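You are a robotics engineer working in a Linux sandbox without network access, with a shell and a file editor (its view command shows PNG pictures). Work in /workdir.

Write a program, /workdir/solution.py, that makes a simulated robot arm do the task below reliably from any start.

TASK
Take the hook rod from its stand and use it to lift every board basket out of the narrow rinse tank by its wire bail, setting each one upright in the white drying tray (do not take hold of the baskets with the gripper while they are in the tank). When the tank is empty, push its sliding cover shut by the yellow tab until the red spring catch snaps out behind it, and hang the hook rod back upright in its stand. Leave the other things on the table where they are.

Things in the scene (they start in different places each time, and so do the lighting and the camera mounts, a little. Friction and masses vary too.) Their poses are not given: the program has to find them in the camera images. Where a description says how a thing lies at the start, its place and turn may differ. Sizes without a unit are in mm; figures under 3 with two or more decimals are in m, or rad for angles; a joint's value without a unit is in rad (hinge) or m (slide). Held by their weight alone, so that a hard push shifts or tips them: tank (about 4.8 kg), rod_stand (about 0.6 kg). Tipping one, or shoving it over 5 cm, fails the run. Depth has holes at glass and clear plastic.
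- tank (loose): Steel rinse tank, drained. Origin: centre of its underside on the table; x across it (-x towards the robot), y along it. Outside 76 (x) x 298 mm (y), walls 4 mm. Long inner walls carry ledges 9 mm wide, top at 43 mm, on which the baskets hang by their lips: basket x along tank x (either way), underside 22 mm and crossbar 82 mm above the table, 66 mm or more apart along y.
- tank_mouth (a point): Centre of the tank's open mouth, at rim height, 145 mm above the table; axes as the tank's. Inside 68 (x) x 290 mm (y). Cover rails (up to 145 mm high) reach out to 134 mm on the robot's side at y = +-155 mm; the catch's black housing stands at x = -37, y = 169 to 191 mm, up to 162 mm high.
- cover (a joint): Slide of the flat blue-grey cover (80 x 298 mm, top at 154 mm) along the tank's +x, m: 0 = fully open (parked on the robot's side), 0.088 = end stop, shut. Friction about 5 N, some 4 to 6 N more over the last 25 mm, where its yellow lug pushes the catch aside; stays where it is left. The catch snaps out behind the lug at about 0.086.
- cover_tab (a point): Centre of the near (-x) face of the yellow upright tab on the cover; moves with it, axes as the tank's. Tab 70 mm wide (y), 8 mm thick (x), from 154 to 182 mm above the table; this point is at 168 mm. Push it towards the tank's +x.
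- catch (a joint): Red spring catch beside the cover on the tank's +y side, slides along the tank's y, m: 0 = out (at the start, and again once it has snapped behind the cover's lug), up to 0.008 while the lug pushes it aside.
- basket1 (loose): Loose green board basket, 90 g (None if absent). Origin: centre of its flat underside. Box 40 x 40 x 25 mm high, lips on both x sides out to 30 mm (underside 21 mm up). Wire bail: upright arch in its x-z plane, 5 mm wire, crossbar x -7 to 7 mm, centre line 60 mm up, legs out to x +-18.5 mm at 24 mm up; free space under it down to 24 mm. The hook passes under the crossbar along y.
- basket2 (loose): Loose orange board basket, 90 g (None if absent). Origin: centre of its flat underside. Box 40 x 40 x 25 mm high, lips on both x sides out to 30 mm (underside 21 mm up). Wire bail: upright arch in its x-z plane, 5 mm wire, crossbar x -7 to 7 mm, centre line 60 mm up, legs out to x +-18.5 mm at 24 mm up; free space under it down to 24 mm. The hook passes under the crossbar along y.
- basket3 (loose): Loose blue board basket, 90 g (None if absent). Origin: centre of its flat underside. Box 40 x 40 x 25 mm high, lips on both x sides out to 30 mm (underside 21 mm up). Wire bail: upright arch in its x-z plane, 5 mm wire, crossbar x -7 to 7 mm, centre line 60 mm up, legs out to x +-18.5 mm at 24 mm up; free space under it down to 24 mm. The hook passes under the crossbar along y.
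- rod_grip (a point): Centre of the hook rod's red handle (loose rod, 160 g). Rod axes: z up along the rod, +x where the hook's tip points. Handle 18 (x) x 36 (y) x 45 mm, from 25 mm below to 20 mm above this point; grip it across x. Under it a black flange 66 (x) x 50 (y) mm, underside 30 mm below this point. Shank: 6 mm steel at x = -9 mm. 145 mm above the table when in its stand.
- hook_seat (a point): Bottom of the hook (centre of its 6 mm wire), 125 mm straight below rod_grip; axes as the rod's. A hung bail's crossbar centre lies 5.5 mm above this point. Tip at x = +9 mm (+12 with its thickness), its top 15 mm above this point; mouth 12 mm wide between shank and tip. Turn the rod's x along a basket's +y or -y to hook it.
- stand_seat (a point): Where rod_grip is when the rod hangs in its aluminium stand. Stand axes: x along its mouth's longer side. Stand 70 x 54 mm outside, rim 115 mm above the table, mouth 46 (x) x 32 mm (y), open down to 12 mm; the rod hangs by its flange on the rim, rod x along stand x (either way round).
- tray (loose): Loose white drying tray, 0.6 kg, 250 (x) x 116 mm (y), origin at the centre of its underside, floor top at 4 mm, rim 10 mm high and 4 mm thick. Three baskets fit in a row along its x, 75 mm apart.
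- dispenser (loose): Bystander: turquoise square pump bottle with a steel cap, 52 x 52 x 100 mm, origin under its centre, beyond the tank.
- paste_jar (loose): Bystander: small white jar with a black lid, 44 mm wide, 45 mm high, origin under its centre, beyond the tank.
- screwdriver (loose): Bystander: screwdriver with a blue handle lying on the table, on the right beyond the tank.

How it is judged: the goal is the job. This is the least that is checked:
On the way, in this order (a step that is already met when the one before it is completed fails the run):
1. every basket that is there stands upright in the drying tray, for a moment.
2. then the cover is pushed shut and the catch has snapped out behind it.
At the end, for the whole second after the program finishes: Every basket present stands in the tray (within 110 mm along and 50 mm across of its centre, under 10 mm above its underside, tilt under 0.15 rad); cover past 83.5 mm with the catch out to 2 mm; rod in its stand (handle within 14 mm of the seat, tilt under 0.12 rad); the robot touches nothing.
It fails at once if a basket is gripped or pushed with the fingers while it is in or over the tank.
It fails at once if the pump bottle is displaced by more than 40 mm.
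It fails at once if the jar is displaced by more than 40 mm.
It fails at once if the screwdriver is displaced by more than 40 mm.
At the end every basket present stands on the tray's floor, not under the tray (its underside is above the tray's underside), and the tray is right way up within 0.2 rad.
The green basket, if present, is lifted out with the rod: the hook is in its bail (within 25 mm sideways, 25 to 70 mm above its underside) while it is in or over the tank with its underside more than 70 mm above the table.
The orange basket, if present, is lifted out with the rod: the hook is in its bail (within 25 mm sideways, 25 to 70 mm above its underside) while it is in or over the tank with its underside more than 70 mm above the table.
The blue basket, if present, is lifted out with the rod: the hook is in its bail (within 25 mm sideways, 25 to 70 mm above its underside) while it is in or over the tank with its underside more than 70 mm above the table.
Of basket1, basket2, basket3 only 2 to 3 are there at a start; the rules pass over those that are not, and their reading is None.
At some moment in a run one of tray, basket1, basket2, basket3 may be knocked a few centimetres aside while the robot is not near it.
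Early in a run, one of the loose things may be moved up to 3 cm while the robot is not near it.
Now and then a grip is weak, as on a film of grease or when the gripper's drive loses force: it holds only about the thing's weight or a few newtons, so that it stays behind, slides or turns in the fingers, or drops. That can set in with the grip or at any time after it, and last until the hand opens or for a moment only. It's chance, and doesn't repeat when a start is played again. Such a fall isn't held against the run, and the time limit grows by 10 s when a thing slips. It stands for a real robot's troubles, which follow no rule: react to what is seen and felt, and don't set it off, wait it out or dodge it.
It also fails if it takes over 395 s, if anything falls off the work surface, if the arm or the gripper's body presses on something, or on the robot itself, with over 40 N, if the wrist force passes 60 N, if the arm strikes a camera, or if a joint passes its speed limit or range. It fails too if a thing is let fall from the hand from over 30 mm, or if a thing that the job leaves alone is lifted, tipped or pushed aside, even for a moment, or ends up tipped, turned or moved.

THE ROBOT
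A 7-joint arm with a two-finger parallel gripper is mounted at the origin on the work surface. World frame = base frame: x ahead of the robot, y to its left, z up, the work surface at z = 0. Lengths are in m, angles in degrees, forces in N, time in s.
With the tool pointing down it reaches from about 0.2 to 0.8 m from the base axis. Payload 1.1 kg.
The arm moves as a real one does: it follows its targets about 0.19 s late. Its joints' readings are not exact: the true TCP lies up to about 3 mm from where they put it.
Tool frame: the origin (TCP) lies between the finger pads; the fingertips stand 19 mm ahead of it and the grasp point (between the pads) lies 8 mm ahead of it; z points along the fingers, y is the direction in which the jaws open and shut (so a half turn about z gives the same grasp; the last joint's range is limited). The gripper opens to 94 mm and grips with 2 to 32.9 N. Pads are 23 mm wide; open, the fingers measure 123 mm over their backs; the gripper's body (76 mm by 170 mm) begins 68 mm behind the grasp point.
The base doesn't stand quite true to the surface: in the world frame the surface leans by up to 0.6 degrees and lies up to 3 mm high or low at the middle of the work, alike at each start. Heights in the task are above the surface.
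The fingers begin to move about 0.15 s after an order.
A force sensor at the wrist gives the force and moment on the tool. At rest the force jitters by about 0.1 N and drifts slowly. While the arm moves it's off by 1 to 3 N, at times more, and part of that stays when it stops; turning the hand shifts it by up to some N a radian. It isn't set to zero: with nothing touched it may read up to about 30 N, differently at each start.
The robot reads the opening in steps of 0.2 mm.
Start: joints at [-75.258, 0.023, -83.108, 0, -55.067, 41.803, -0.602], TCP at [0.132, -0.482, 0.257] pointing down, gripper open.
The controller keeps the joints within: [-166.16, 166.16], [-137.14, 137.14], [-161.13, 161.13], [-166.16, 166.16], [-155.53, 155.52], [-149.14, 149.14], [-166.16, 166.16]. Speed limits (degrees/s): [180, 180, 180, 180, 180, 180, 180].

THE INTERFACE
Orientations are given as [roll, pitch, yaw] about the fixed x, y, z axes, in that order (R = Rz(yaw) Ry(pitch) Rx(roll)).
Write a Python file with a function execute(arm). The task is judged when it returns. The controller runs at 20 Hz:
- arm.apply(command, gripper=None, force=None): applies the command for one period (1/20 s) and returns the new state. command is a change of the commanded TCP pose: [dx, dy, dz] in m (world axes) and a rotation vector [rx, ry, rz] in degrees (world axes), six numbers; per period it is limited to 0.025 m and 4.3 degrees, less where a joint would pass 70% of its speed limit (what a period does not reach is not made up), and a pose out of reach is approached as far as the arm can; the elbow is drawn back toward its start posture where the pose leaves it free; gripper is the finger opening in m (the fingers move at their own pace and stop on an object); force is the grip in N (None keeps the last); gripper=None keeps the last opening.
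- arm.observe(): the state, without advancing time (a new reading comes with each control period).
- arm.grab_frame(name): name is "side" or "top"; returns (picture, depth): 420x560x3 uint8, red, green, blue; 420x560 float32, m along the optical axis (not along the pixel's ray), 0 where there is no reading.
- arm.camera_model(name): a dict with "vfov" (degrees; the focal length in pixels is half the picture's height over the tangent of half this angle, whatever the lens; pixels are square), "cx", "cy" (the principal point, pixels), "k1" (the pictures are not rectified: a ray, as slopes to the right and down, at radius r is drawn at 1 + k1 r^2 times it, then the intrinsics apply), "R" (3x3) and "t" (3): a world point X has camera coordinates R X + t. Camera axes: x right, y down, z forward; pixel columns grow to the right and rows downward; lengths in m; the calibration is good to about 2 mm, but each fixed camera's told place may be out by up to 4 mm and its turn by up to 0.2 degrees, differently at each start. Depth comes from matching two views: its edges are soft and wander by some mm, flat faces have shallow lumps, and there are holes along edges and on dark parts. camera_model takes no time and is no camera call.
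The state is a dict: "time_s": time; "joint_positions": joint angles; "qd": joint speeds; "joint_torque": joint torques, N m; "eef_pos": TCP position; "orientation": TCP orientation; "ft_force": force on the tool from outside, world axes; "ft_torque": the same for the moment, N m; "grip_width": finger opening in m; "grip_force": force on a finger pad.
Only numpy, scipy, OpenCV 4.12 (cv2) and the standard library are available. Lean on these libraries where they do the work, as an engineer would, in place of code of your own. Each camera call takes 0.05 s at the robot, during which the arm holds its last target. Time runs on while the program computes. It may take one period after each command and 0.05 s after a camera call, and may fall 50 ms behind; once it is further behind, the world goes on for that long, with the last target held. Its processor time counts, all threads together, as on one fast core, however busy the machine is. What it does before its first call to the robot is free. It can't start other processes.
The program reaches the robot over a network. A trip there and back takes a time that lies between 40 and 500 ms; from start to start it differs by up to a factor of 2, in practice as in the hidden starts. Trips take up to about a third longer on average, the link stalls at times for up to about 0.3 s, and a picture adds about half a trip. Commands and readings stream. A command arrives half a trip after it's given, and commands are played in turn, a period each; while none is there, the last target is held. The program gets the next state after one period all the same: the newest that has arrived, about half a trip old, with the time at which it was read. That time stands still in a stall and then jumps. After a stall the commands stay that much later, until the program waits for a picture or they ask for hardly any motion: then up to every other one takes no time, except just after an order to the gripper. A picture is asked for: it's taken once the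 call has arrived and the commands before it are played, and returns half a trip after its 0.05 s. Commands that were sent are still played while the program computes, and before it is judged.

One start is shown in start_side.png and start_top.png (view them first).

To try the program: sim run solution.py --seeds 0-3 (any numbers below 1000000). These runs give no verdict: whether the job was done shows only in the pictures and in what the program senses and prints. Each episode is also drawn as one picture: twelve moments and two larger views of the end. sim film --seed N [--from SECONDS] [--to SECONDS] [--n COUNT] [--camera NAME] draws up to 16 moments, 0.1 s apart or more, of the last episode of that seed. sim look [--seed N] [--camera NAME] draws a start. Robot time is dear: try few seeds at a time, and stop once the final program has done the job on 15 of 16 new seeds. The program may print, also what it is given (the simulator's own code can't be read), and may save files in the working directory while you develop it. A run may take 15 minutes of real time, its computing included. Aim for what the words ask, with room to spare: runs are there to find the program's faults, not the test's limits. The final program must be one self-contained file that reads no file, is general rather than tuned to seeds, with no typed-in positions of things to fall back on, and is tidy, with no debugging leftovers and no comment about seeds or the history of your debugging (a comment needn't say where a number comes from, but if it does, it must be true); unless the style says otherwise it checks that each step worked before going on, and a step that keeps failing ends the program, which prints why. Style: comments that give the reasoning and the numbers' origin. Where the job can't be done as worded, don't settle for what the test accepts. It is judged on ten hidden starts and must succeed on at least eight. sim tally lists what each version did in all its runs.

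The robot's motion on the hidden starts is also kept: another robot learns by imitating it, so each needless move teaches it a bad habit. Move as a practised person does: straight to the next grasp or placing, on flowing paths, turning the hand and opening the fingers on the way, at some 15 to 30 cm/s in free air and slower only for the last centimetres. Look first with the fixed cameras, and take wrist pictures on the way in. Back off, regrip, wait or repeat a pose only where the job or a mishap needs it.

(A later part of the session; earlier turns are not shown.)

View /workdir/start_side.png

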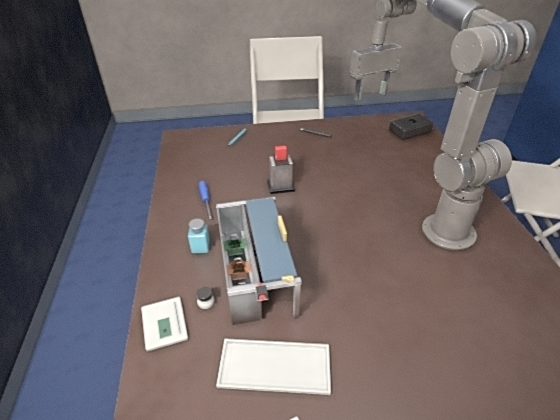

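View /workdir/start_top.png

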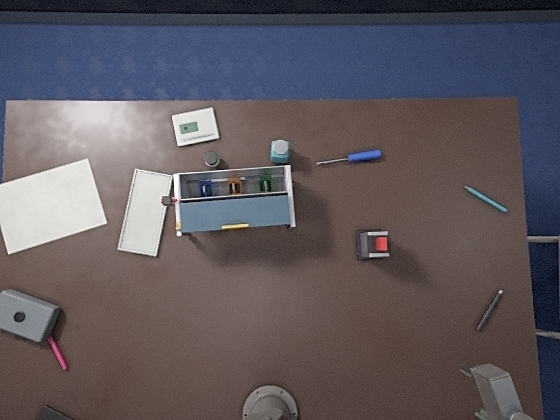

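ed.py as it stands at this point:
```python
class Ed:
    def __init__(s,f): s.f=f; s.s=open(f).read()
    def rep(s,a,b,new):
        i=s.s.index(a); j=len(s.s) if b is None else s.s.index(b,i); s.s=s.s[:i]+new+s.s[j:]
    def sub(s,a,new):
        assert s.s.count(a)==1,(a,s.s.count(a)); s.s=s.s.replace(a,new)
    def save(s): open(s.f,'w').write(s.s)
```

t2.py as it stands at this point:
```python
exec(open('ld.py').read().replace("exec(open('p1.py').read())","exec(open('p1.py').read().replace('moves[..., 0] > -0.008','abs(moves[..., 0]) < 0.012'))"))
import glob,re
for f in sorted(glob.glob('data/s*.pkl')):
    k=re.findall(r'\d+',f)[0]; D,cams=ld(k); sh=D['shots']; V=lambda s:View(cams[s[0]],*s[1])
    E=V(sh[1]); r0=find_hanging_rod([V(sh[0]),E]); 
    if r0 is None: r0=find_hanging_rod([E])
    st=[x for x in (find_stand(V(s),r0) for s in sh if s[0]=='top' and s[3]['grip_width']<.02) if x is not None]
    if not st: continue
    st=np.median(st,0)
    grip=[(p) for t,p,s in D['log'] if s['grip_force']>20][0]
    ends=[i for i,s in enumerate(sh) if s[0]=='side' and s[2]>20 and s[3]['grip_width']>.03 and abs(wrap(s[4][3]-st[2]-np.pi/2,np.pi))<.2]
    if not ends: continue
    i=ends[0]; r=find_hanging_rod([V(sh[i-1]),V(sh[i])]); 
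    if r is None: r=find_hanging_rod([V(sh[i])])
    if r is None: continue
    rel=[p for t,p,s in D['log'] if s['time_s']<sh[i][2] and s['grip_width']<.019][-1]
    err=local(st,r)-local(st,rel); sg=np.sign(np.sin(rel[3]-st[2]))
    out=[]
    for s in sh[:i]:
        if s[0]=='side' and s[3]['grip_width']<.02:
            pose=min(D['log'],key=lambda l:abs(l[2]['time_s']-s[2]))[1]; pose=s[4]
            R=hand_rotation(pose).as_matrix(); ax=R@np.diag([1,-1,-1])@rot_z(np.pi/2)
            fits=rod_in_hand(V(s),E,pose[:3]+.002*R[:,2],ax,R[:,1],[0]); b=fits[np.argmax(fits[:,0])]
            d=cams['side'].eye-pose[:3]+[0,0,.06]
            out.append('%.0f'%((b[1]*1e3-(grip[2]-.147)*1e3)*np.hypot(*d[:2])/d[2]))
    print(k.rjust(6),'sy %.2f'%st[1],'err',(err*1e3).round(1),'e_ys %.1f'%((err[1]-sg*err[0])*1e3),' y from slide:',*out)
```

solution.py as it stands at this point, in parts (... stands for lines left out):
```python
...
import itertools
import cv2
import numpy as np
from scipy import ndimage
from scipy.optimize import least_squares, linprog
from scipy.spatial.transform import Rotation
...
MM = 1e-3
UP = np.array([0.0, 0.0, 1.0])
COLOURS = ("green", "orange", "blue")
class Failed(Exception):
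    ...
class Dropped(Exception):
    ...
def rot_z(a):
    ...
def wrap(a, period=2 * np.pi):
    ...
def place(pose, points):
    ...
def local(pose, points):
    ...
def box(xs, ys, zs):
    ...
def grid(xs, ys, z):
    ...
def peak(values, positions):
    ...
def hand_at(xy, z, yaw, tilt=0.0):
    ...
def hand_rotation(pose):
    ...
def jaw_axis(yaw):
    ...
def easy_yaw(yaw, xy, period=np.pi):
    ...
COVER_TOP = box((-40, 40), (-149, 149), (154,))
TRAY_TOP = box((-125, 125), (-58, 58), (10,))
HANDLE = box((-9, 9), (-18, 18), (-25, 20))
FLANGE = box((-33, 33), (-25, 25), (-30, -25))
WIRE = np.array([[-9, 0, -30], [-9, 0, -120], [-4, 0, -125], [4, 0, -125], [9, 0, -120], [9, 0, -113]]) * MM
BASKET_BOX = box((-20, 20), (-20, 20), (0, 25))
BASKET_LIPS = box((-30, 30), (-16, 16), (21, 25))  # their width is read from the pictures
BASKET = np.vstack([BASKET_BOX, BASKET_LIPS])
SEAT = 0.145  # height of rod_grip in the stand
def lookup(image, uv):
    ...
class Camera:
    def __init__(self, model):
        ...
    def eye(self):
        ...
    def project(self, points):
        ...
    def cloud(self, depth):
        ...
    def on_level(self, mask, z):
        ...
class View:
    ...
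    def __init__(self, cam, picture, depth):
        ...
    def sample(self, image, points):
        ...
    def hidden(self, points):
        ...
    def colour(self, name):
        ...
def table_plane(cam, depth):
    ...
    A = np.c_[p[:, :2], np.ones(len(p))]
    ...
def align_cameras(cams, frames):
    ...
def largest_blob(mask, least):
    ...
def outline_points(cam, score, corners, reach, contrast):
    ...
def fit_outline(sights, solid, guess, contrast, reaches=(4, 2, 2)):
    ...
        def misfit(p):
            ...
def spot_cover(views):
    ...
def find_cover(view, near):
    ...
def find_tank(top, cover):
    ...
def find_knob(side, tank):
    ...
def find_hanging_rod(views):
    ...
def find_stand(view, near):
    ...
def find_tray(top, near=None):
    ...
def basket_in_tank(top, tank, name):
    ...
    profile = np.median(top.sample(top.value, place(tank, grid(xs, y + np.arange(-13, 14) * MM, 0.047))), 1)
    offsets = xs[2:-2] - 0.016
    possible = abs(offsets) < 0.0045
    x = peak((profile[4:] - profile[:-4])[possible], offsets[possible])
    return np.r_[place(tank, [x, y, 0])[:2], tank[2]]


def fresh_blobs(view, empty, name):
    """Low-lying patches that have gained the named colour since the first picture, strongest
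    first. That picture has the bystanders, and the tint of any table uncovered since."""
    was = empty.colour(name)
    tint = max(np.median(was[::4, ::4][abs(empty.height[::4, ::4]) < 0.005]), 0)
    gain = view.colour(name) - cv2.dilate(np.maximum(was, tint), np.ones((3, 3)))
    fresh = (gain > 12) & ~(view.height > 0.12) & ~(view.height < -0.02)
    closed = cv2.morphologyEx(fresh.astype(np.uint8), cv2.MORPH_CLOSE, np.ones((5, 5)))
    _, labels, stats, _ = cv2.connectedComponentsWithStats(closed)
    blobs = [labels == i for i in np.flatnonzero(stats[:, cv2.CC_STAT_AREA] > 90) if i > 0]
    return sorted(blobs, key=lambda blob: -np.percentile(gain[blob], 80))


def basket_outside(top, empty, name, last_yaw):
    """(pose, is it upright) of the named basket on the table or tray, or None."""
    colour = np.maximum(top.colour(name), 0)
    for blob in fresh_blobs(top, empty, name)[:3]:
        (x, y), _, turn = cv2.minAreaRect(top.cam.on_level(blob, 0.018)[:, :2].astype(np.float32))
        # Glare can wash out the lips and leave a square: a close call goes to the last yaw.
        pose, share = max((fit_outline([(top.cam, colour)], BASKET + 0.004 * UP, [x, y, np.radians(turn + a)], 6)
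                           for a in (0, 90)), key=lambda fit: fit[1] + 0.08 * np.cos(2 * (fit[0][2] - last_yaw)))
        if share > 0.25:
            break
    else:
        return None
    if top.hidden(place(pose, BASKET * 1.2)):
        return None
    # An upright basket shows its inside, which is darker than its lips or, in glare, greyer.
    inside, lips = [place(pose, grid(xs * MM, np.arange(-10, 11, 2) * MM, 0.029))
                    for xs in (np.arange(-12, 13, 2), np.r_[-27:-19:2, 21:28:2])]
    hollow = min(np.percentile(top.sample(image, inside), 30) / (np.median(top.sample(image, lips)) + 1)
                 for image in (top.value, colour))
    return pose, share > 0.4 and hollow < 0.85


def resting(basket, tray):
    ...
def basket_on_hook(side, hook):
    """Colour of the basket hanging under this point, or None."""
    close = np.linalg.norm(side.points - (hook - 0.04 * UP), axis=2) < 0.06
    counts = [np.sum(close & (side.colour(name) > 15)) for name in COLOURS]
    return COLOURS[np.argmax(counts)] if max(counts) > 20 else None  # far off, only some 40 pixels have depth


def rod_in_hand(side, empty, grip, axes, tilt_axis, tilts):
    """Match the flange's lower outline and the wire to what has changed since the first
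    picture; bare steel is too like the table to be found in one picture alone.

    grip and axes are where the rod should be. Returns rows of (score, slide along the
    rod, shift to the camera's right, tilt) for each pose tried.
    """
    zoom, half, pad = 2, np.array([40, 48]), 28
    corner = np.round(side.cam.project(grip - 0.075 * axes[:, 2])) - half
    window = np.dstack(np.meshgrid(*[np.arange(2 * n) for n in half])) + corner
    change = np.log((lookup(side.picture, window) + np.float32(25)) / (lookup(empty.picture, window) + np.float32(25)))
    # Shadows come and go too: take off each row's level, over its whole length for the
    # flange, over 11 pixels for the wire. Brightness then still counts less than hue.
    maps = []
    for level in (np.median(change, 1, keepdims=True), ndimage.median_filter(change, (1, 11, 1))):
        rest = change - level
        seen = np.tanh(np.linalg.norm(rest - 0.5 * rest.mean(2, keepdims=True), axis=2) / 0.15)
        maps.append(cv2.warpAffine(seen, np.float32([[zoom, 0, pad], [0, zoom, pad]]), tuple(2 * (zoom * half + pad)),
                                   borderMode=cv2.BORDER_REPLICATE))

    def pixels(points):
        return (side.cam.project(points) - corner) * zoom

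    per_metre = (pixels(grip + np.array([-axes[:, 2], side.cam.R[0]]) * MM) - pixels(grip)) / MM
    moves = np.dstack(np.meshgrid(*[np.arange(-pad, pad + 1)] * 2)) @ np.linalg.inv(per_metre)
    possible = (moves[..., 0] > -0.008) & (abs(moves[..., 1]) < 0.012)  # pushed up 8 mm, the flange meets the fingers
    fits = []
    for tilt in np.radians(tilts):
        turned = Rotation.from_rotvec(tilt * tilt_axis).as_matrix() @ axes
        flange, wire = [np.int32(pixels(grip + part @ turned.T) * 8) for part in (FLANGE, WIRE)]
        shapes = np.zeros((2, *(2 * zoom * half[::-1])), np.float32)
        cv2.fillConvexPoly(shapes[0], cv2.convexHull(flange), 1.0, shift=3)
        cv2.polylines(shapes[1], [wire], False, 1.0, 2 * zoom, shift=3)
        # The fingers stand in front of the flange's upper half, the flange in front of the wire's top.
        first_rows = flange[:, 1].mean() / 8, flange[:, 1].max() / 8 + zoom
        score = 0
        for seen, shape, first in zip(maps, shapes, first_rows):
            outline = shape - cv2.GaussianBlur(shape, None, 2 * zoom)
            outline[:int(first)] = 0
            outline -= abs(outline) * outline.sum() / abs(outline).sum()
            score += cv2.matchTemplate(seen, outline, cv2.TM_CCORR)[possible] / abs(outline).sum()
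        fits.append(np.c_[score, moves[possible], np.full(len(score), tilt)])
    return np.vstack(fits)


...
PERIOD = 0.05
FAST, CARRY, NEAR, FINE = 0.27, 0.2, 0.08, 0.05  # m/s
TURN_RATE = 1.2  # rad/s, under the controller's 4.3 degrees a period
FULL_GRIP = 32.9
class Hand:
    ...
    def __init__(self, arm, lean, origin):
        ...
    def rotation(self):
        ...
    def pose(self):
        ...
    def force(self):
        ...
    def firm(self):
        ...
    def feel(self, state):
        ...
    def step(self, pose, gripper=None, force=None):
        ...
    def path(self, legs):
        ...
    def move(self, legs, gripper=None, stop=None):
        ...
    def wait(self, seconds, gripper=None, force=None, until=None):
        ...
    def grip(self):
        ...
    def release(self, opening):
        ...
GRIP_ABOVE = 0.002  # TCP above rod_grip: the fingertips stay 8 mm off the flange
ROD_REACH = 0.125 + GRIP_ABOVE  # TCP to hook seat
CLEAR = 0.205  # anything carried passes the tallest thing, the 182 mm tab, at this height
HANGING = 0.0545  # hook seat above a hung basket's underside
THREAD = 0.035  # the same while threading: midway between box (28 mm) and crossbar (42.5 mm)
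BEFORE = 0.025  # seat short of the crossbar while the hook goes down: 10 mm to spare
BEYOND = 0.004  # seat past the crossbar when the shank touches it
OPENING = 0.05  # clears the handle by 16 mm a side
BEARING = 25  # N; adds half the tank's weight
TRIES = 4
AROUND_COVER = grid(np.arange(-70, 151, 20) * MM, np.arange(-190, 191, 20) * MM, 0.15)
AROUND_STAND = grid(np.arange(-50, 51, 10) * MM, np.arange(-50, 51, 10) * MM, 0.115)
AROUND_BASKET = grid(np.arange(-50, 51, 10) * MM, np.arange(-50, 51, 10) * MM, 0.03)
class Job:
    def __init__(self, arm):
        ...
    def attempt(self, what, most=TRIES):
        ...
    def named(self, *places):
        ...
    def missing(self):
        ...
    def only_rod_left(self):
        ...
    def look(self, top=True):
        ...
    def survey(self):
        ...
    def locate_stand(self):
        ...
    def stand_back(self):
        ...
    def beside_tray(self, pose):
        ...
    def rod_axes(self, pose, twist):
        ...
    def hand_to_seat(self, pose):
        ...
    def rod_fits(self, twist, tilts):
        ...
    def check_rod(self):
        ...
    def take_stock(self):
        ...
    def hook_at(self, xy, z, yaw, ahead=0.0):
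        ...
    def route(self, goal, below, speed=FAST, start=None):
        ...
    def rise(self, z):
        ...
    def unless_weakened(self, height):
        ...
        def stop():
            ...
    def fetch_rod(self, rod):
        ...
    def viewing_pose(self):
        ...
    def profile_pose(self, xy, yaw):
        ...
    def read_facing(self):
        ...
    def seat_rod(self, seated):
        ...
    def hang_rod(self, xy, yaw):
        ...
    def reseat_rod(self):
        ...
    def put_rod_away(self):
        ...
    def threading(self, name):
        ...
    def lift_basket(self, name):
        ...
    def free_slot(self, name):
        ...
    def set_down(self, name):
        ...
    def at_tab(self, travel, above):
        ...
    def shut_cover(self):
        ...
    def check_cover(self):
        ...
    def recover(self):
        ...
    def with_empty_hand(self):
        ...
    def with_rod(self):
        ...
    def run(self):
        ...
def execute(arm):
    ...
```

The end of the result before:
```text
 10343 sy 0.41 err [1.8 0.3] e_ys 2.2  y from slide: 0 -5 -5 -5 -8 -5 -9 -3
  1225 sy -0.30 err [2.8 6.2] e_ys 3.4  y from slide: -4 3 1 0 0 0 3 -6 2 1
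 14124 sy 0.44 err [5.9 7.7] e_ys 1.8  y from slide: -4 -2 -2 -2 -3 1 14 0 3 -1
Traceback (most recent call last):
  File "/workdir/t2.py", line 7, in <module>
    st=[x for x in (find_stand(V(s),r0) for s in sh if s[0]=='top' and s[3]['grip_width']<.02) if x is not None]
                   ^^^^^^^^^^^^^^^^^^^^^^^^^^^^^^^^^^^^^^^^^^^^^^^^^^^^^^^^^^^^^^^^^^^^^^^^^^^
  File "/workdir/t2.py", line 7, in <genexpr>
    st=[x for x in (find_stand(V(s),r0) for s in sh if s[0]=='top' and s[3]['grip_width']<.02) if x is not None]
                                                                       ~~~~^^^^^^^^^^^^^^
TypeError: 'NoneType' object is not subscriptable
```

```bash
cd /workdir; sed -i "s/    E=V(sh\[1\]); r0/    if sh[-1][3] is None: continue\n    E=V(sh[1]); r0/; s/'e_ys %.1f'/'sg',int(sg),'e_ys %.1f'/" t2.py; python3 t2.py
```

```text
 10343 sy 0.41 err [1.8 0.3] sg -1 e_ys 2.2  y from slide: 0 -5 -5 -5 -8 -5 -9 -3
  1225 sy -0.30 err [2.8 6.2] sg 1 e_ys 3.4  y from slide: -4 3 1 0 0 0 3 -6 2 1
 14124 sy 0.44 err [5.9 7.7] sg 1 e_ys 1.8  y from slide: -4 -2 -2 -2 -3 1 14 0 3 -1
Traceback (most recent call last):
  File "/workdir/t2.py", line 8, in <module>
    st=[x for x in (find_stand(V(s),r0) for s in sh if s[0]=='top' and s[3]['grip_width']<.02) if x is not None]
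                   ^^^^^^^^^^^^^^^^^^^^^^^^^^^^^^^^^^^^^^^^^^^^^^^^^^^^^^^^^^^^^^^^^^^^^^^^^^^
  File "/workdir/t2.py", line 8, in <genexpr>
    st=[x for x in (find_stand(V(s),r0) for s in sh if s[0]=='top' and s[3]['grip_width']<.02) if x is not None]
                                                                       ~~~~^^^^^^^^^^^^^^
TypeError: 'NoneType' object is not subscriptable
```

```bash
cd /workdir; sed -i "s/if sh\[-1\]\[3\] is None: continue/if any(s[3] is None or isinstance(s[3],float) or len(s)<5 for s in sh): continue/" t2.py; python3 t2.py
```

```text
 10343 sy 0.41 err [1.8 0.3] sg -1 e_ys 2.2  y from slide: 0 -5 -5 -5 -8 -5 -9 -3
  1225 sy -0.30 err [2.8 6.2] sg 1 e_ys 3.4  y from slide: -4 3 1 0 0 0 3 -6 2 1
 14124 sy 0.44 err [5.9 7.7] sg 1 e_ys 1.8  y from slide: -4 -2 -2 -2 -3 1 14 0 3 -1
 18585 sy 0.38 err [4.7 5.2] sg 1 e_ys 0.5  y from slide: -8 -13 -8 -10 -11 -13 -8 9
 19706 sy -0.28 err [-1.5  0.5] sg 1 e_ys 2.0  y from slide: -2 2 0 2 -5 1 0 1 0 -2
 20798 sy -0.43 err [ 2.4 -2.2] sg 1 e_ys -4.6  y from slide: -7 -6 -5 -5 -6 -3
 23408 sy 0.32 err [-0.8 -3.6] sg 1 e_ys -2.8  y from slide: -7 -17 -13 -14 -16 -17 -9 -6
 26564 sy -0.22 err [ -6.7 -16.3] sg 1 e_ys -9.7  y from slide: -7 -2 -1 -1 -2 -2 -7 -1 -5 -9
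 27979 sy -0.35 err [-3.6 -3.4] sg 1 e_ys 0.3  y from slide: -8 -1 -2 -11 -2 -10 -4
  3008 sy -0.27 err [2.1 0.5] sg 1 e_ys -1.6  y from slide: -2 -1 -3
 31935 sy 0.40 err [3.2 1.7] sg 1 e_ys -1.5  y from slide: -8 -9
 33049 sy -0.40 err [ 2.5 -0.6] sg 1 e_ys -3.2  y from slide: -5 0 0 0 -1 1 0 0 1 -2 -4
 34500 sy 0.29 err [0.9 4.5] sg -1 e_ys 5.4  y from slide: 1 -2 -2 -2 -4 1
 35392 sy -0.41 err [3.  0.6] sg -1 e_ys 3.6  y from slide: -22 -10 -5 0 -1 -4 -1
 40335 sy 0.37 err [ 3.2 -3.7] sg -1 e_ys -0.5  y from slide: 1 -6 -8 -6 -6 15 -4
 42354 sy -0.33 err [-0.6 -8.2] sg 1 e_ys -7.6  y from slide: -10 -15 -15
  4503 sy -0.40 err [-0.3  1. ] sg 1 e_ys 1.3  y from slide: -8 -13 -10 -1 0 -2 3
  5178 sy -0.44 err [4.  1.2] sg 1 e_ys -2.8  y from slide: -12 -2 -2 -2 -3 0 1 3 -9 1 1 -1 1
  5180 sy -0.42 err [ 4.  -3.4] sg 1 e_ys -7.4  y from slide: -10 -4 -3 -4 -5 -5 -5 -3
  5683 sy 0.29 err [ 3.1 -0.8] sg -1 e_ys 2.4  y from slide: 0 -2 -2 -2 -2 -2 -3 -1
  6235 sy 0.35 err [ 0.9 -3.8] sg -1 e_ys -2.9  y from slide: -3 -10 -6 -6 -8 -6 15
  6257 sy -0.31 err [ 0.8 -4.2] sg 1 e_ys -5.0  y from slide: -8 -3 -3 -5 -4 -5
```

```bash
cd /workdir; sed -n '100,420p' p2.py
```

```bash
cd /workdir; sed -n '421,700p' p2.py; python3 -m pyflakes solution.py 2>&1 | head
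```

```text
CLEAR = 0.205  # anything carried passes the tallest thing, the 182 mm tab, at this height
HANGING = 0.0545  # hook seat above a hung basket's underside
THREAD = 0.035  # the same while threading: midway between box (28 mm) and crossbar (42.5 mm)
BEFORE = 0.025  # seat short of the crossbar while the hook goes down: 10 mm to spare
BEYOND = 0.004  # seat past the crossbar when the shank touches it
OPENING = 0.05  # clears the handle by 16 mm a side
BEARING = 25  # N; adds half the tank's weight
TRIES = 4
AROUND_COVER = grid(np.arange(-70, 151, 20) * MM, np.arange(-190, 191, 20) * MM, 0.15)
AROUND_STAND = grid(np.arange(-50, 51, 10) * MM, np.arange(-50, 51, 10) * MM, 0.115)
AROUND_BASKET = grid(np.arange(-50, 51, 10) * MM, np.arange(-50, 51, 10) * MM, 0.03)


class Job:
    def __init__(self, arm):
        self.arm = arm
        self.cams = [Camera(arm.camera_model(name)) for name in ("top", "side")]
        frames = [arm.grab_frame(name) for name in ("top", "side")]
        lean, origin, self.cover = align_cameras(self.cams, frames)
        self.hand = Hand(arm, lean, origin)
        self.top, self.side = self.empty_top, self.empty_side = [View(c, *f) for c, f in zip(self.cams, frames)]
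        self.tank = find_tank(self.top, self.cover)
        self.knob = find_knob(self.side, self.tank)
        self.tray = find_tray(self.top)
        self.stand = self.grasp = None
        self.shut = self.pushed = False
        self.clear_view = True  # the last pictures were taken with the arm out of the way
        self.baskets = {}  # colour: (where it is, pose)
        for name in COLOURS:
            pose = basket_in_tank(self.top, self.tank, name)
            if pose is not None:
                self.baskets[name] = ("tank", pose)
        if self.tray is None or self.knob is None or not self.baskets:
            raise Failed("the tray, the catch or the baskets are not to be seen")
        self.facing = None  # in the stand, the tip points along the jaw axis of this yaw
        self.twist = 0.0  # from the jaw axis to the hook's tip
        self.slide = self.shift = self.tilt = 0.0  # of the rod in the fingers
        self.loose = False  # the grip is not to be trusted until the rod has been re-seated
        self.tries = {}

    def attempt(self, what, most=TRIES):
        self.tries[what] = self.tries.get(what, 0) + 1
        if self.tries[what] > most:
            raise Failed(f"could not {what} in {most} tries")
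        print(f"{self.hand.state['time_s']:5.1f} s: {what}")

    def named(self, *places):
        return [name for name, (where, _) in self.baskets.items() if where in places]

    def missing(self):
        """Baskets unaccounted for. While the tank is being emptied, the arm may well hide some."""
        return [] if self.named("tank", "hook") else self.named("unseen", "toppled")

    def only_rod_left(self):
        return self.shut and len(self.named("tray")) == len(self.baskets)

    # ---- looking

    def look(self, top=True):
        """The top camera goes first: the arm settles meanwhile, and only the side
        camera has to see the rod."""
        if top:
            self.top = View(self.cams[0], *self.arm.grab_frame("top"))
        self.side = View(self.cams[1], *self.arm.grab_frame("side"))
        self.hand.feel(self.arm.observe())

    def survey(self):
        """Bring the poses up to date; what the arm hides keeps its last pose."""
        if not self.pushed and not self.top.hidden(place(self.cover, AROUND_COVER)):
            near = spot_cover([self.top])
            cover = find_cover(self.top, self.cover if near is None else near)
            if cover is not None and np.linalg.norm(cover - self.cover) > 0.003:
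                self.cover, self.tank = cover, find_tank(self.top, cover)
                self.knob = find_knob(self.side, self.tank)
        tray = find_tray(self.top, self.tray)
        if tray is not None:
            self.tray = tray
        if self.hand.holding:
            self.locate_stand()
        seat = self.hand.pose()[:3] + self.hand_to_seat(self.hand.target)
        hung = basket_on_hook(self.side, seat) if self.hand.holding else None
        for name, (where, pose) in self.baskets.items():
            if name == hung:
                where = "hook"
            elif not self.pushed and (seen := basket_in_tank(self.top, self.tank, name)) is not None:
                where, pose = "tank", seen
            elif (seen := basket_outside(self.top, self.empty_top, name, pose[2])) is not None:
                pose, upright = seen
                # Within the rim's inner faces, give or take the fit's 3 mm and 0.1 rad.
                inside = any(np.all(abs(local(self.tray, place(pose + [0, 0, a], BASKET_BOX))) < [0.124, 0.057])
                             for a in (-0.1, 0, 0.1))
                where = "toppled" if not upright else "tray" if inside else "table"
            elif where != "tank" or not self.top.hidden(place(pose, AROUND_BASKET)):
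                where = "unseen"
            self.baskets[name] = (where, pose)

    def locate_stand(self):
        """The top camera places it better; the side camera stands in until that has seen it."""
        for view in [self.top] if self.stand is not None else [self.top, self.side]:
            if not view.hidden(place([*self.grasp[:2], 0], AROUND_STAND)):
                stand = find_stand(view, self.grasp)
                if stand is not None:
                    self.stand = stand
                    return

    def stand_back(self):
        """Draw the arm in towards its base, where it hides nothing, and look."""
        hand = self.hand
        xy = 0.28 * hand.target[:2] / np.linalg.norm(hand.target[:2])
        goal = hand_at(xy, 0.33, easy_yaw(hand.target[3], xy), -self.tilt if hand.holding else 0)
        hand.move(self.route(goal, ROD_REACH + HANGING if hand.holding else 0.03))
        self.take_stock()
        self.clear_view = True

    def beside_tray(self, pose):
        """The nearest pose along y from which the arm does not hide the tray. The wrist,
        0.3 m above the TCP, is seen to reach 0.14 m to the right of it and 0.08 m to the left."""
        eye = self.top.cam.eye
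        edges = place(self.tray, TRAY_TOP)[:, 1] - eye[1]
        scale = 1 - (pose[2] + 0.3) / eye[2]
        left, right = eye[1] + (edges.max() + 0.02) * scale + 0.14, eye[1] + (edges.min() - 0.02) * scale - 0.08
        y = max(pose[1], left) if self.tray[1] < self.tank[1] else min(pose[1], right)
        return np.r_[pose[0], y, pose[2:]]

    def rod_axes(self, pose, twist):
        """The rod's axes with the hand at this pose, before any tilt in the fingers."""
        return hand_rotation(pose).as_matrix() @ np.diag([1, -1, -1]) @ rot_z(twist - np.pi / 2)

    def hand_to_seat(self, pose):
        hand = hand_rotation(pose)
        return hand.apply([self.shift, 0, GRIP_ABOVE]) + (0.125 + self.slide) * hand.apply(
            [np.sin(self.tilt), 0, np.cos(self.tilt)])

    def rod_fits(self, twist, tilts):
        pose = self.hand.pose()
        R = hand_rotation(pose).as_matrix()
        upright = self.rod_axes(pose + [0, 0, 0, 0, self.tilt], twist)
        return rod_in_hand(self.side, self.empty_side, pose[:3] + GRIP_ABOVE * R[:, 2], upright, R[:, 1], tilts)

    def check_rod(self):
        """Has the rod slid or turned in the fingers? Unmoved, the match wanders by 5 mm."""
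        # Shift along the pads and tilt show only when the camera looks along the jaws.
        along_pads = self.side.cam.R[0, :2] @ rot_z(self.hand.target[3])[:2, 0]
        edge_on = abs(along_pads) > 0.8
        fits = self.rod_fits(self.twist, range(-24, 25, 3) if edge_on else [0])
        best, usual = [f[np.argmax(f[:, 0])] for f in (fits, fits[(fits[:, 1] < 0.006) & (fits[:, 3] == 0)])]
        moved = best[0] > max(usual[0] + 0.06, 0.2)
        _, slide, shift, tilt = best if moved else usual
        self.slide, self.tilt = slide if moved else 0.0, self.tilt + tilt
        if edge_on:
            self.shift = (shift - np.clip(shift, -MM, MM)) * along_pads  # the first mm is noise
        self.loose |= moved or not self.hand.firm()
        self.hand.weakened = False

    def take_stock(self):
        self.look()
        self.clear_view = False
        if self.hand.holding:
            self.check_rod()
        self.survey()

    # ---- moving the rod

    def hook_at(self, xy, z, yaw, ahead=0.0):
        """Hand pose that holds the rod upright with its seat at xy, z, then moved ahead
        the way its tip points."""
        pose = hand_at(xy[:2] + ahead * jaw_axis(yaw + self.twist), z, yaw, -self.tilt)
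        pose[:3] -= self.hand_to_seat(pose)
        return pose

    def route(self, goal, below, speed=FAST, start=None):
        """Legs to the goal that keep the load, which ends this far below the TCP, over
        everything on the way: a string pulled taut over the obstacles. Where start or goal
        lies among them, the path leaves or arrives vertically."""
        start = self.hand.target if start is None else start
        share = np.linspace(0, 1, 41)
        poses = start + share[:, None] * (goal - start)
        x, y = local(self.tank, poses).T
        tab = local(self.tank, self.cover)[0] - 0.036
        room = 0.06  # a basket's half diagonal, and what the smoothing takes off corners
        tops = np.select([(abs(x - tab) < room) & (abs(y) < 0.035 + room),
                          (abs(x + 0.048) < 0.086 + room) & (abs(y - 0.015) < 0.18 + room),
                          np.linalg.norm(poses[:, :2] - self.grasp[:2], axis=1) < 0.035 + room],
                         [0.182, 0.162, 0.115], 0.067)  # tab, tank with its catch, stand; else a bail
        heights = np.maximum(poses[:, 2], tops + 0.025 + below)
        corners = [0]
        while corners[-1] < 40:
            i = corners[-1]
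            slopes = (heights[i + 1:] - heights[i]) / (share[i + 1:] - share[i])
            corners.append(40 - int(np.argmax(slopes[::-1] > slopes.max() - 1e-6)))
        poses[:, 2] = heights
        return [(poses[0], min(speed, CARRY))] + [(pose, speed) for pose in poses[corners[1:]]] + [(goal, CARRY)]

    def rise(self, z):
        """The leg that takes the hand straight up to z, unless it is higher already."""
        pose = self.hand.target.copy()
        pose[2] = max(pose[2], z)
        return [(pose, CARRY)]

    def unless_weakened(self, height):
        """A stop for a descent to be broken off if the grip has weakened, unless the
        TCP has been below this height: then it is safer to finish the stroke."""
        lowest = [np.inf]

        def stop():
            lowest[0] = min(lowest[0], self.hand.target[2])
            return self.hand.weakened and lowest[0] > height
        return stop

    def fetch_rod(self, rod):
        """Draw the rod from its stand. If the grip is felt to weaken while the hook is still
        in there, put it back and grip afresh."""
        self.attempt("take the rod", 8)
        hand = self.hand
        yaw = easy_yaw(rod[2] + np.pi / 2, rod)
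        if np.linalg.norm(hand.target[:2] - rod[:2]) > 0.05:
            hand.move(self.rise(0.25) + [(hand_at(rod, 0.27, yaw), FAST), (hand_at(rod, 0.24, yaw), CARRY)], OPENING)
            self.look(top=False)  # the stand may have been moved on the way here
            again = find_hanging_rod([self.side])
            if again is not None and np.linalg.norm(again[:2] - rod[:2]) > 0.008:
                self.stand_back()
                return
        self.grasp = hand_at(rod, SEAT + GRIP_ABOVE, yaw)
        hand.move([(hand_at(rod, hand.target[2], yaw), CARRY), (hand_at(rod, 0.175, yaw), CARRY), (self.grasp, NEAR)],
                  OPENING)
        self.slide = self.shift = self.tilt = 0.0
        self.loose = False

        shown = self.viewing_pose()
        if self.facing is None:
            shown = self.profile_pose(shown, yaw)
        else:
            self.twist = 0.0 if np.cos(self.facing - yaw) > 0 else np.pi
        lift = [(hand_at(rod, 0.16, yaw), FINE), (hand_at(rod, 0.29, yaw), CARRY), (shown, FAST)]
        hand.grip()
        while not hand.move(lift, stop=lambda: hand.weakened and hand.target[2] < 0.26):
            self.attempt("take the rod", 8)
            self.seat_rod(self.grasp)
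            hand.grip()

        self.look()
        self.clear_view = False
        if self.facing is None and not self.read_facing():  # against the plain blue cover the wire shows best
            hand.move([(self.profile_pose(place(self.tank, [-0.085, 0.08, 0]), hand.target[3]), FAST)])
            self.look(top=False)
            self.read_facing()
        self.check_rod()
        self.survey()
        if self.facing is None and abs(wrap(yaw - self.tank[2], np.pi)) > np.pi / 4:
            # Gripped a quarter turn from how it is used, the cameras' error does not
            # drop out, and only a look along the jaws shows how far.
            hand.move([(self.viewing_pose(), FAST)])
            self.take_stock()

    def viewing_pose(self):
        """Between stand and tank, where the side camera sees the rod along the jaws and
        against bare table, and the top camera sees tank and tray."""
        xy = place(self.tank, [-0.15, 0.22 * np.sign(local(self.tank, self.grasp)[1]), 0])
        return hand_at(xy, CLEAR + ROD_REACH, np.pi + self.tank[2], -self.tilt)

    def profile_pose(self, xy, yaw):
        """The stand hides which way the hook points: turned 60 degrees or more from the
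        side camera's line of sight, it shows in profile."""
        sight = self.side.cam.eye[:2] - xy[:2]
        edge_on = easy_yaw(np.arctan2(sight[1], sight[0]) + np.pi / 2, xy)
        off = yaw - edge_on
        return hand_at(xy, CLEAR + ROD_REACH, edge_on + np.copysign(np.clip(abs(off), np.pi / 3, np.pi / 2), off))

    def read_facing(self):
        """Decide which way the tip points; False if it was a close call."""
        along, against = [self.rod_fits(twist, [0])[:, 0].max() for twist in (0, np.pi)]
        self.twist = 0.0 if along > against else np.pi
        return abs(along - against) > 0.04  # a clear view gives about 0.1

    def seat_rod(self, seated):
        """Lower the rod onto the stand's rim and let go. The grip is lightened first, so that
        a flange arriving early slides the handle up the pads."""
        hand = self.hand
        hand.holding = False
        hand.wait(PERIOD, force=10)
        near = np.r_[seated[:2], min(hand.target[2], seated[2] + 0.015), seated[3:]]
        hand.move([(near, 0.15), (seated, FINE)])
        hand.release(OPENING)

    def hang_rod(self, xy, yaw):
        over = self.route(self.hook_at(xy, 0.135, yaw), ROD_REACH + self.slide)
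        self.hand.move(over + [(self.hook_at(xy, 0.10, yaw), NEAR)])  # past the rim, at 0.115
        self.seat_rod(self.hook_at(xy, SEAT - 0.125 + 0.002, yaw))
        self.facing = yaw + self.twist
        self.hand.move([(hand_at(xy, 0.25, yaw), CARRY)])
        self.take_stock()

    def reseat_rod(self):
        """Put a loose rod back as it was taken, to grip it afresh."""
        self.attempt("re-seat the rod")
        moved = self.stand is not None and np.linalg.norm(self.stand[:2] - self.grasp[:2]) > 0.006
        self.hang_rod(self.stand if moved else self.grasp, self.grasp[3])

    def put_rod_away(self):
        self.attempt("hang the rod")
        if not self.loose:
            self.shift = 0.0  # in a firm grip this is mostly the cameras' error, which does not turn with the hand
        # Rod x along stand x, by the shorter turn as long as the last joint has room.
        yaws = easy_yaw(self.stand[2] + np.pi / 2, self.stand) + np.array([-np.pi, 0, np.pi])
        yaws = yaws[abs(yaws - np.pi - np.arctan2(self.stand[1], self.stand[0])) < np.radians(150)]
        self.hang_rod(self.stand, yaws[np.argmin(abs(yaws - self.hand.target[3]))])

    def threading(self, name):
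        """Hand poses for hooking the named basket: where the hook comes in from above, where
        it is down before the bail, where it points straight at it, and where it is under it."""
        where, pose = self.baskets[name]
        yaw = easy_yaw(pose[2], pose)
        tip = np.r_[jaw_axis(yaw + self.twist), 0]
        if where != "tank":  # here there is room to allow for a less certain pose
            lean, underside = resting(pose, self.tray)
            ahead = lean[:, 1] * np.sign(lean[:, 1] @ tip)
            middle = underside + THREAD * lean[:, 2] + (0.025 * lean[:, 2] @ tip) * ahead
            before, under = [self.hook_at(p, p[2], yaw) for p in middle + np.outer([-BEFORE - 0.012, BEYOND + 0.006], ahead)]
            return before + [0, 0, 0.06, 0, 0], before, before, under

        # Near an end wall the hook goes down turned, its tip on the bail's middle line and its
```

```text
        # shank, 18 mm from the tip, on the side away from the cover; it straightens down there.
        low = 0.022 + THREAD
        room = 0.145 + (pose[:2] - self.tank[:2]) @ tip[:2]
        shank = min(BEFORE + 0.009, room - 0.008)
        turn = np.arccos(np.clip((shank - 0.013) / 0.018, 0, 1))
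        tip_at = pose[:2] - (shank - 0.018 * np.cos(turn)) * tip[:2]
        before = self.hook_at(tip_at, low, yaw + turn * np.sign(tip @ rot_z(self.tank[2])[:, 1]), -0.009)
        entry = before + np.r_[max(shank + 0.02 - room, 0) * tip[:2], 0.07, 0, 0]  # 17 mm clear of the rim
        return entry, before, self.hook_at(pose, low, yaw, 0.009 - shank), self.hook_at(pose, low, yaw, BEYOND)

    def lift_basket(self, name):
        self.attempt(f"hook the {name} basket", 5)
        entry, before, aimed, under = self.threading(name)
        above, hooked = before + [0, 0, 0.04, 0, 0], under + [0, 0, 0.035, 0, 0]
        slot, yaw = self.free_slot(name)
        legs = self.route(entry, ROD_REACH) + [(above, 0.15), (before, NEAR), (aimed, FINE), (under, FINE), (hooked, FINE)]
        legs += self.route(self.hook_at(slot, 0.21, yaw), ROD_REACH + HANGING, CARRY, hooked)
        if not self.hand.move(legs, stop=self.unless_weakened(above[2])):
            self.hand.move(self.rise(CLEAR + ROD_REACH))
        self.take_stock()
        if self.baskets[name][0] == "tank" and self.tries[f"hook the {name} basket"] % 2 == 0:
            self.loose = True  # two misses: the rod is not where it is thought to be

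    def free_slot(self, name):
        """Where in the tray the named basket goes: (xy, hand yaw).

        The end places are filled first, 80 mm out, which leaves room between them even
        if a basket is knocked; the lips need 60 mm.
        """
        tray = np.r_[self.tray[:2], wrap(self.tray[2], np.pi)]
        others = np.reshape([local(tray, self.baskets[n][1])
                             for n in self.named("tray", "table", "unseen") if n != name], (-1, 2))
        row = [0.08, -0.08, 0.0] if len(self.baskets) > 2 else [0.045, -0.045]
        spots = grid(np.arange(-90, 91, 5) * MM, np.arange(-24, 25, 4) * MM, 0).reshape(-1, 3)
        gap = np.max(abs(spots[:, None, :2] - others) - [0.06, 0.05], 2).min(1, initial=0.012)
        detour = np.min([np.linalg.norm(spots - [x, 0, 0], axis=1) + 0.001 * i for i, x in enumerate(row)], 0)
        return place(tray, spots[np.argmax(gap - 0.1 * detour)]), np.pi + tray[2]

    def set_down(self, name):
        self.attempt(f"set the {name} basket down")
        slot, yaw = self.free_slot(name)
        low = 0.004 + THREAD
        free = self.hook_at(slot, low + 0.025, yaw, -BEFORE - 0.005)
        if self.named("tank", "table") or self.loose or self.shut:
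            # Stop beside the tank, where the arm leaves it in view.
            x, y = local(self.tank, slot)
            onward = self.hook_at(place(self.tank, [0.75 * x, np.clip(y, -0.26, 0.26), 0]), 0.19, np.pi + self.tank[2])
        else:
            onward = self.beside_tray(self.hook_at(self.at_tab(-0.02, 0), CLEAR, np.pi + self.tank[2]))
        legs = [(self.hook_at(slot, self.hand.target[2] - ROD_REACH - self.slide, yaw), CARRY),
                (self.hook_at(slot, low + 0.045, yaw), CARRY),
                (self.hook_at(slot, low, yaw), 0.06),
                (self.hook_at(slot, low, yaw, -BEFORE - 0.005), 0.06),
                (free, NEAR)] + self.route(onward, ROD_REACH, start=free)
        if self.hand.move(legs, stop=self.unless_weakened(legs[1][0][2])):
            self.baskets[name] = ("unseen", np.r_[slot[:2], yaw])
        else:
            self.hand.move(self.rise(CLEAR + ROD_REACH))
        self.take_stock()

    def at_tab(self, travel, above):
        """Hand pose with the shank on the tab's face and the flange this far above its top,
        the cover this far on from where it is. The rod leans 0.1 rad to keep the hook
        off the tank's wall."""
        face = place(self.tank, [local(self.tank, self.cover)[0] + travel - 0.040, 0, 0])
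        pose = hand_at(face, 0.182 + above, np.pi + self.tank[2], 0.1 - self.tilt)
        pose[:3] -= hand_rotation(pose).apply([self.shift - 0.003, 0, GRIP_ABOVE + 0.030 + self.slide])
        return pose

    def shut_cover(self):
        """Push the cover to its stop, counting the way from where the tab is felt.

        On a slippery table the tank gives way at 8 N, before the catch does. So for the
        last stretch the flange bears on the tab's top and weighs the tank down.
        """
        self.attempt("shut the cover")
        hand = self.hand
        self.pushed = True
        way = -local(self.tank, self.cover)[0]
        along = rot_z(self.tank[2])[:, 0]
        tab = self.at_tab(0, 0)[:3]
        legs = self.route(self.at_tab(-0.02, 0.008), ROD_REACH) + [
            (self.at_tab(max(way - 0.045, 0.002), 0.005), FINE),
            (self.at_tab(max(way - 0.030, 0.002), -0.003), 0.025),
            (self.at_tab(way + 0.003, -0.003), 0.015)]
        poses = list(hand.path(legs))
        poses += poses[-1:] * 8  # under load the arm is slow over the last millimetres
        unloaded, met, lead, sink = [hand.force()], None, 0.0, 0.0
        for pose in poses:
            off, load = hand.pose()[:3] - tab, hand.force() - np.median(unloaded[-10:], 0)
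            if off @ along < -0.01 or off[2] > 0.02:
                unloaded.append(hand.force())
            elif met is None and load @ along < -2.5 and load[2] < 5:  # half the cover's friction
                met = np.clip(off @ along - 0.0015, -0.008, 0.008)  # readings are 2.5 mm apart
            lead += np.clip((met or 0) - lead, -0.3 * MM, 0.3 * MM)
            if pose[2] < tab[2]:  # the arm gives 0.3 mm a newton: this makes up the lack in about a second
                sink += np.clip((BEARING - load[2]) * 0.3, -5, 7) * MM * PERIOD
            hand.step(pose + np.r_[lead * along - sink * UP, 0, 0])
            if hand.weakened:
                break
        eased = np.r_[hand.target[:2], max(hand.target[2], tab[2] + 0.004), hand.target[3:]]
        clear = eased + np.r_[0.015 * UP - 0.035 * along, 0, 0]
        hand.move([(eased, FINE), (clear, NEAR)] + self.route(self.viewing_pose(), ROD_REACH, start=clear))
        self.take_stock()
        self.check_cover()

    def check_cover(self):
        """Shut means the cover is home and the catch out again: in the last 8 mm before
        that, the lug would still hold the catch and its knob some 6 mm aside."""
        cover = find_cover(self.side, self.tank)
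        if cover is None and (near := spot_cover([self.side, self.top])) is not None:
            cover = find_cover(self.side, near)
        knob = find_knob(self.side, self.tank)
        if cover is None or knob is None:
            raise Failed("the cover or its catch is not to be seen")
        slid, aside = knob - self.knob
        self.tank[:2] = place(self.tank, [slid, 0, 0])[:2]
        self.cover = np.r_[place(self.tank, [local(self.tank, cover)[0], 0, 0])[:2], self.tank[2]]
        short = -local(self.tank, cover)[0]
        self.shut = (short < 0.001 and aside < 0.006) or (short < 0.004 and aside < 0.003)  # glints move the knob 3 mm

    def recover(self):
        """The rod has left the fingers: get clear of it and see where it has got to."""
        print(f"{self.hand.state['time_s']:5.1f} s: the rod has slipped out")
        self.facing = None
        self.hand.move(self.rise(0.25), OPENING)
        self.stand_back()

    def with_empty_hand(self):
        """Fetch the rod, unless all is done: then return True."""
        rod = find_hanging_rod([self.top, self.side])
        if rod is None:
            rod = find_hanging_rod([self.side])
        if rod is not None and self.only_rod_left() and self.stand is not None:
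            if np.linalg.norm(rod[:2] - self.stand[:2]) < 0.011:
                return True
        doubt = rod is None or self.missing() or self.top.hidden(place(rod, HANDLE + SEAT * UP))
        if doubt and not self.clear_view:
            self.stand_back()
        elif rod is None:
            raise Failed("the rod is lost")
        elif self.missing():
            raise Failed(f"the {self.missing()[0]} basket has fallen over or is lost")
        else:
            self.fetch_rod(rod)
        return False

    def with_rod(self):
        hand = self.hand
        waiting = self.named("tank") or self.named("table")
        if self.named("hook"):
            self.set_down(self.named("hook")[0])
        elif self.loose and not self.only_rod_left():
            self.reseat_rod()
        elif self.missing() and not self.clear_view:
            self.stand_back()
        elif waiting:
            self.lift_basket(min(waiting, key=lambda n: np.linalg.norm(self.baskets[n][1][:2] - hand.target[:2])))
        elif self.missing():
            raise Failed(f"the {self.missing()[0]} basket has fallen over or is lost")
        elif not self.shut:
            self.shut_cover()
        elif self.stand is not None:
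            self.put_rod_away()
        elif not self.clear_view:
            self.stand_back()
        else:
            raise Failed("the stand is not to be seen")

    def run(self):
        """Each step ends with a look, and the next is chosen from what was seen."""
        while True:
            try:
                if self.hand.holding:
                    self.with_rod()
                elif self.with_empty_hand():
                    return
            except Dropped:
                self.recover()


def execute(arm):
    try:
        Job(arm).run()
        print("Done: baskets in the tray, cover latched, rod in its stand.")
    except Failed as why:
        print(f"Stopped: {why}.")
```

```bash
cd /workdir; cat > e.py <<'E'
from ed import Ed
import re
e=Ed('p1.py')
e.s=e.s.replace('view, empty, name','view, initial, name').replace('top, empty, name','top, initial, name').replace('side, empty, grip','side, initial, grip').replace('empty.','initial.')
e.sub('''    change = np.log((lookup(side.picture, window) + np.float32(25)) / (lookup(initial.picture, window) + np.float32(25)))
''','''    now, then = [np.log(lookup(view.picture, window) + np.float32(25)) for view in (side, initial)]
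    change = now - then
''')
e.save()
e=Ed('p2.py')
e.s=e.s.replace('empty_top','first_top').replace('empty_side','first_side')
e.sub('''                self.knob = find_knob(self.side, self.tank)
        tray''','''                if (knob := find_knob(self.side, self.tank)) is not None:
                    self.knob = knob
        tray''')
e.sub('''            before, under = [self.hook_at(p, p[2], yaw) for p in middle + np.outer([-BEFORE - 0.012, BEYOND + 0.006], ahead)]
''','''            seats = middle + np.outer([-BEFORE - 0.012, BEYOND + 0.006], ahead)
            before, under = [self.hook_at(seat, seat[2], yaw) for seat in seats]
''')
e.sub('''        legs = self.route(entry, ROD_REACH) + [(above, 0.15), (before, NEAR), (aimed, FINE), (under, FINE), (hooked, FINE)]
''','''        legs = self.route(entry, ROD_REACH)
        legs += [(above, 0.15), (before, NEAR), (aimed, FINE), (under, FINE), (hooked, FINE)]
''')
e.sub('''    def lift_basket(self, name):
''','''    def lift_basket(self, name):
        """Thread the bail, lift, and carry on to above the tray; the look there shows if it hangs."""
''')
e.sub('''    def set_down(self, name):
''','''    def set_down(self, name):
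        """Lower until the bail is slack, draw the hook out backwards and make for the next job."""
''')
e.sub('''        if cover is None or knob is None:
            raise Failed("the cover or its catch is not to be seen")
''','''        if cover is None or knob is None:
            if self.clear_view:
                raise Failed("the cover or its catch is not to be seen")
            self.stand_back()
            self.check_cover()
            return
''')
e.sub('''    def fetch_rod(self, rod):''','''    # ---- the rod and its stand

    def fetch_rod(self, rod):''')
e.sub('''    def threading(self, name):''','''    # ---- the baskets

    def threading(self, name):''')
e.sub('''    def at_tab(self''','''    # ---- the cover

    def at_tab(self''')
e.sub('''    def recover(self):''','''    # ---- what to do next

    def recover(self):''')
e.sub("# ---- moving the rod","# ---- paths")
e.sub('raise Failed("the rod is lost")','raise Failed("the rod is neither in the hand nor upright in its stand")')
e.sub('''            if np.linalg.norm(rod[:2] - self.stand[:2]) < 0.011:
''','''            if np.linalg.norm(rod[:2] - self.stand[:2]) < 0.011:  # 14 mm are allowed, less the fits' error
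''')
e.sub('''        self.baskets = {}  # colour: (where it is, pose)''','''        self.baskets = {}  # colour: (tank, hook, tray, table, toppled or unseen; last pose)''')
e.save()
E
python3 e.py; cat p1.py p2.py > solution.py; awk 'length>120{print FILENAME": "FNR": "length}' solution.py; grep -n "empty\|initial" solution.py; python3 - <<'E'
import ast
t=ast.parse(open('/workdir/solution.py').read()); src=open('/workdir/solution.py').read()
import re
names=[n.name for n in ast.walk(t) if isinstance(n,ast.FunctionDef)]+[x.id for n in t.body if isinstance(n,ast.Assign) for g in n.targets for x in ast.walk(g) if isinstance(x,ast.Name)]
print([n for n in names if len(re.findall(r'\b'+n+r'\b',src))<2])
E
cat > run4.sh <<'E'
for s in "$@"; do sim run solution.py --seeds $s > fin_$s.txt 2>&1 & done; wait; for s in "$@"; do cut -c1-200 fin_$s.txt; done
E
sh run4.sh 200 201 202 203
```

```text
314:    """Pose of the empty stand, by matching its bright rim around the dark mouth."""
378:def fresh_blobs(view, initial, name):
381:    was = initial.colour(name)
382:    tint = max(np.median(was[::4, ::4][abs(initial.height[::4, ::4]) < 0.005]), 0)
391:def basket_outside(top, initial, name, last_yaw):
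394:    for blob in fresh_blobs(top, initial, name)[:3]:
432:def rod_in_hand(side, initial, grip, axes, tilt_axis, tilts):
442:    now, then = [np.log(lookup(view.picture, window) + np.float32(25)) for view in (side, initial)]
938:        gap = np.max(abs(spots[:, None, :2] - others) - [0.06, 0.05], 2).min(1, initial=0.012)
1041:    def with_empty_hand(self):
1088:                elif self.with_empty_hand():
['execute']
seed 200: ran (51.52 s, 1.22 s of it while the program computed)
  peaks (forces smoothed over 0.04 s; joint_speed as a share of its limit): {'wrist_N': 33.37, 'joint_speed': 0.48}
  printed:
      1.1 s: take the rod
      9.2 s: hook the green basket
     17.1 s: set the green basket down
     22.0 s: hook the orange basket
     29.0 s: set the orange basket down
     34.8 s: shut the cover
     44.0 s: hang the rod
    Done: baskets in the tray, cover latched, rod in its stand.
seed 200 drawn, picture: /workdir/pics/film_51_200.png
1 run
seed 201: ran (70.3 s, 1.52 s of it while the program computed)
  peaks (forces smoothed over 0.04 s; joint_speed as a share of its limit): {'wrist_N': 35.25, 'joint_speed': 0.46}
  printed:
      1.3 s: take the rod
     10.1 s: hook the blue basket
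     18.7 s: set the blue basket down
     24.0 s: hook the green basket
     31.8 s: set the green basket down
     37.1 s: hook the orange basket
     45.9 s: set the orange basket down
     52.3 s: shut the cover
     62.1 s: hang the rod
    Done: baskets in the tray, cover latched, rod in its stand.
seed 201 drawn, picture: /workdir/pics/film_54_201.png
1 run
seed 202: ran (72.29 s, 1.54 s of it while the program computed)
  peaks (forces smoothed over 0.04 s; joint_speed as a share of its limit): {'wrist_N': 32.89, 'joint_speed': 0.47}
  printed:
      1.4 s: take the rod
     13.9 s: hook the green basket
     21.8 s: set the green basket down
     26.5 s: hook the blue basket
     34.7 s: set the blue basket down
     39.9 s: hook the orange basket
     48.1 s: set the orange basket down
     53.9 s: shut the cover
     63.9 s: hang the rod
    Done: baskets in the tray, cover latched, rod in its stand.
seed 202 drawn, picture: /workdir/pics/film_53_202.png
1 run
seed 203: ran (68.55 s, 1.39 s of it while the program computed)
  peaks (forces smoothed over 0.04 s; joint_speed as a share of its limit): {'wrist_N': 34.08, 'joint_speed': 0.5}
  printed:
      1.2 s: take the rod
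     10.0 s: hook the blue basket
     18.4 s: set the blue basket down
     23.4 s: hook the orange basket
     31.3 s: set the orange basket down
     36.4 s: hook the green basket
     44.8 s: set the green basket down
     50.8 s: shut the cover
     60.5 s: hang the rod
    Done: baskets in the tray, cover latched, rod in its stand.
seed 203 drawn, picture: /workdir/pics/film_52_203.png
1 run
```

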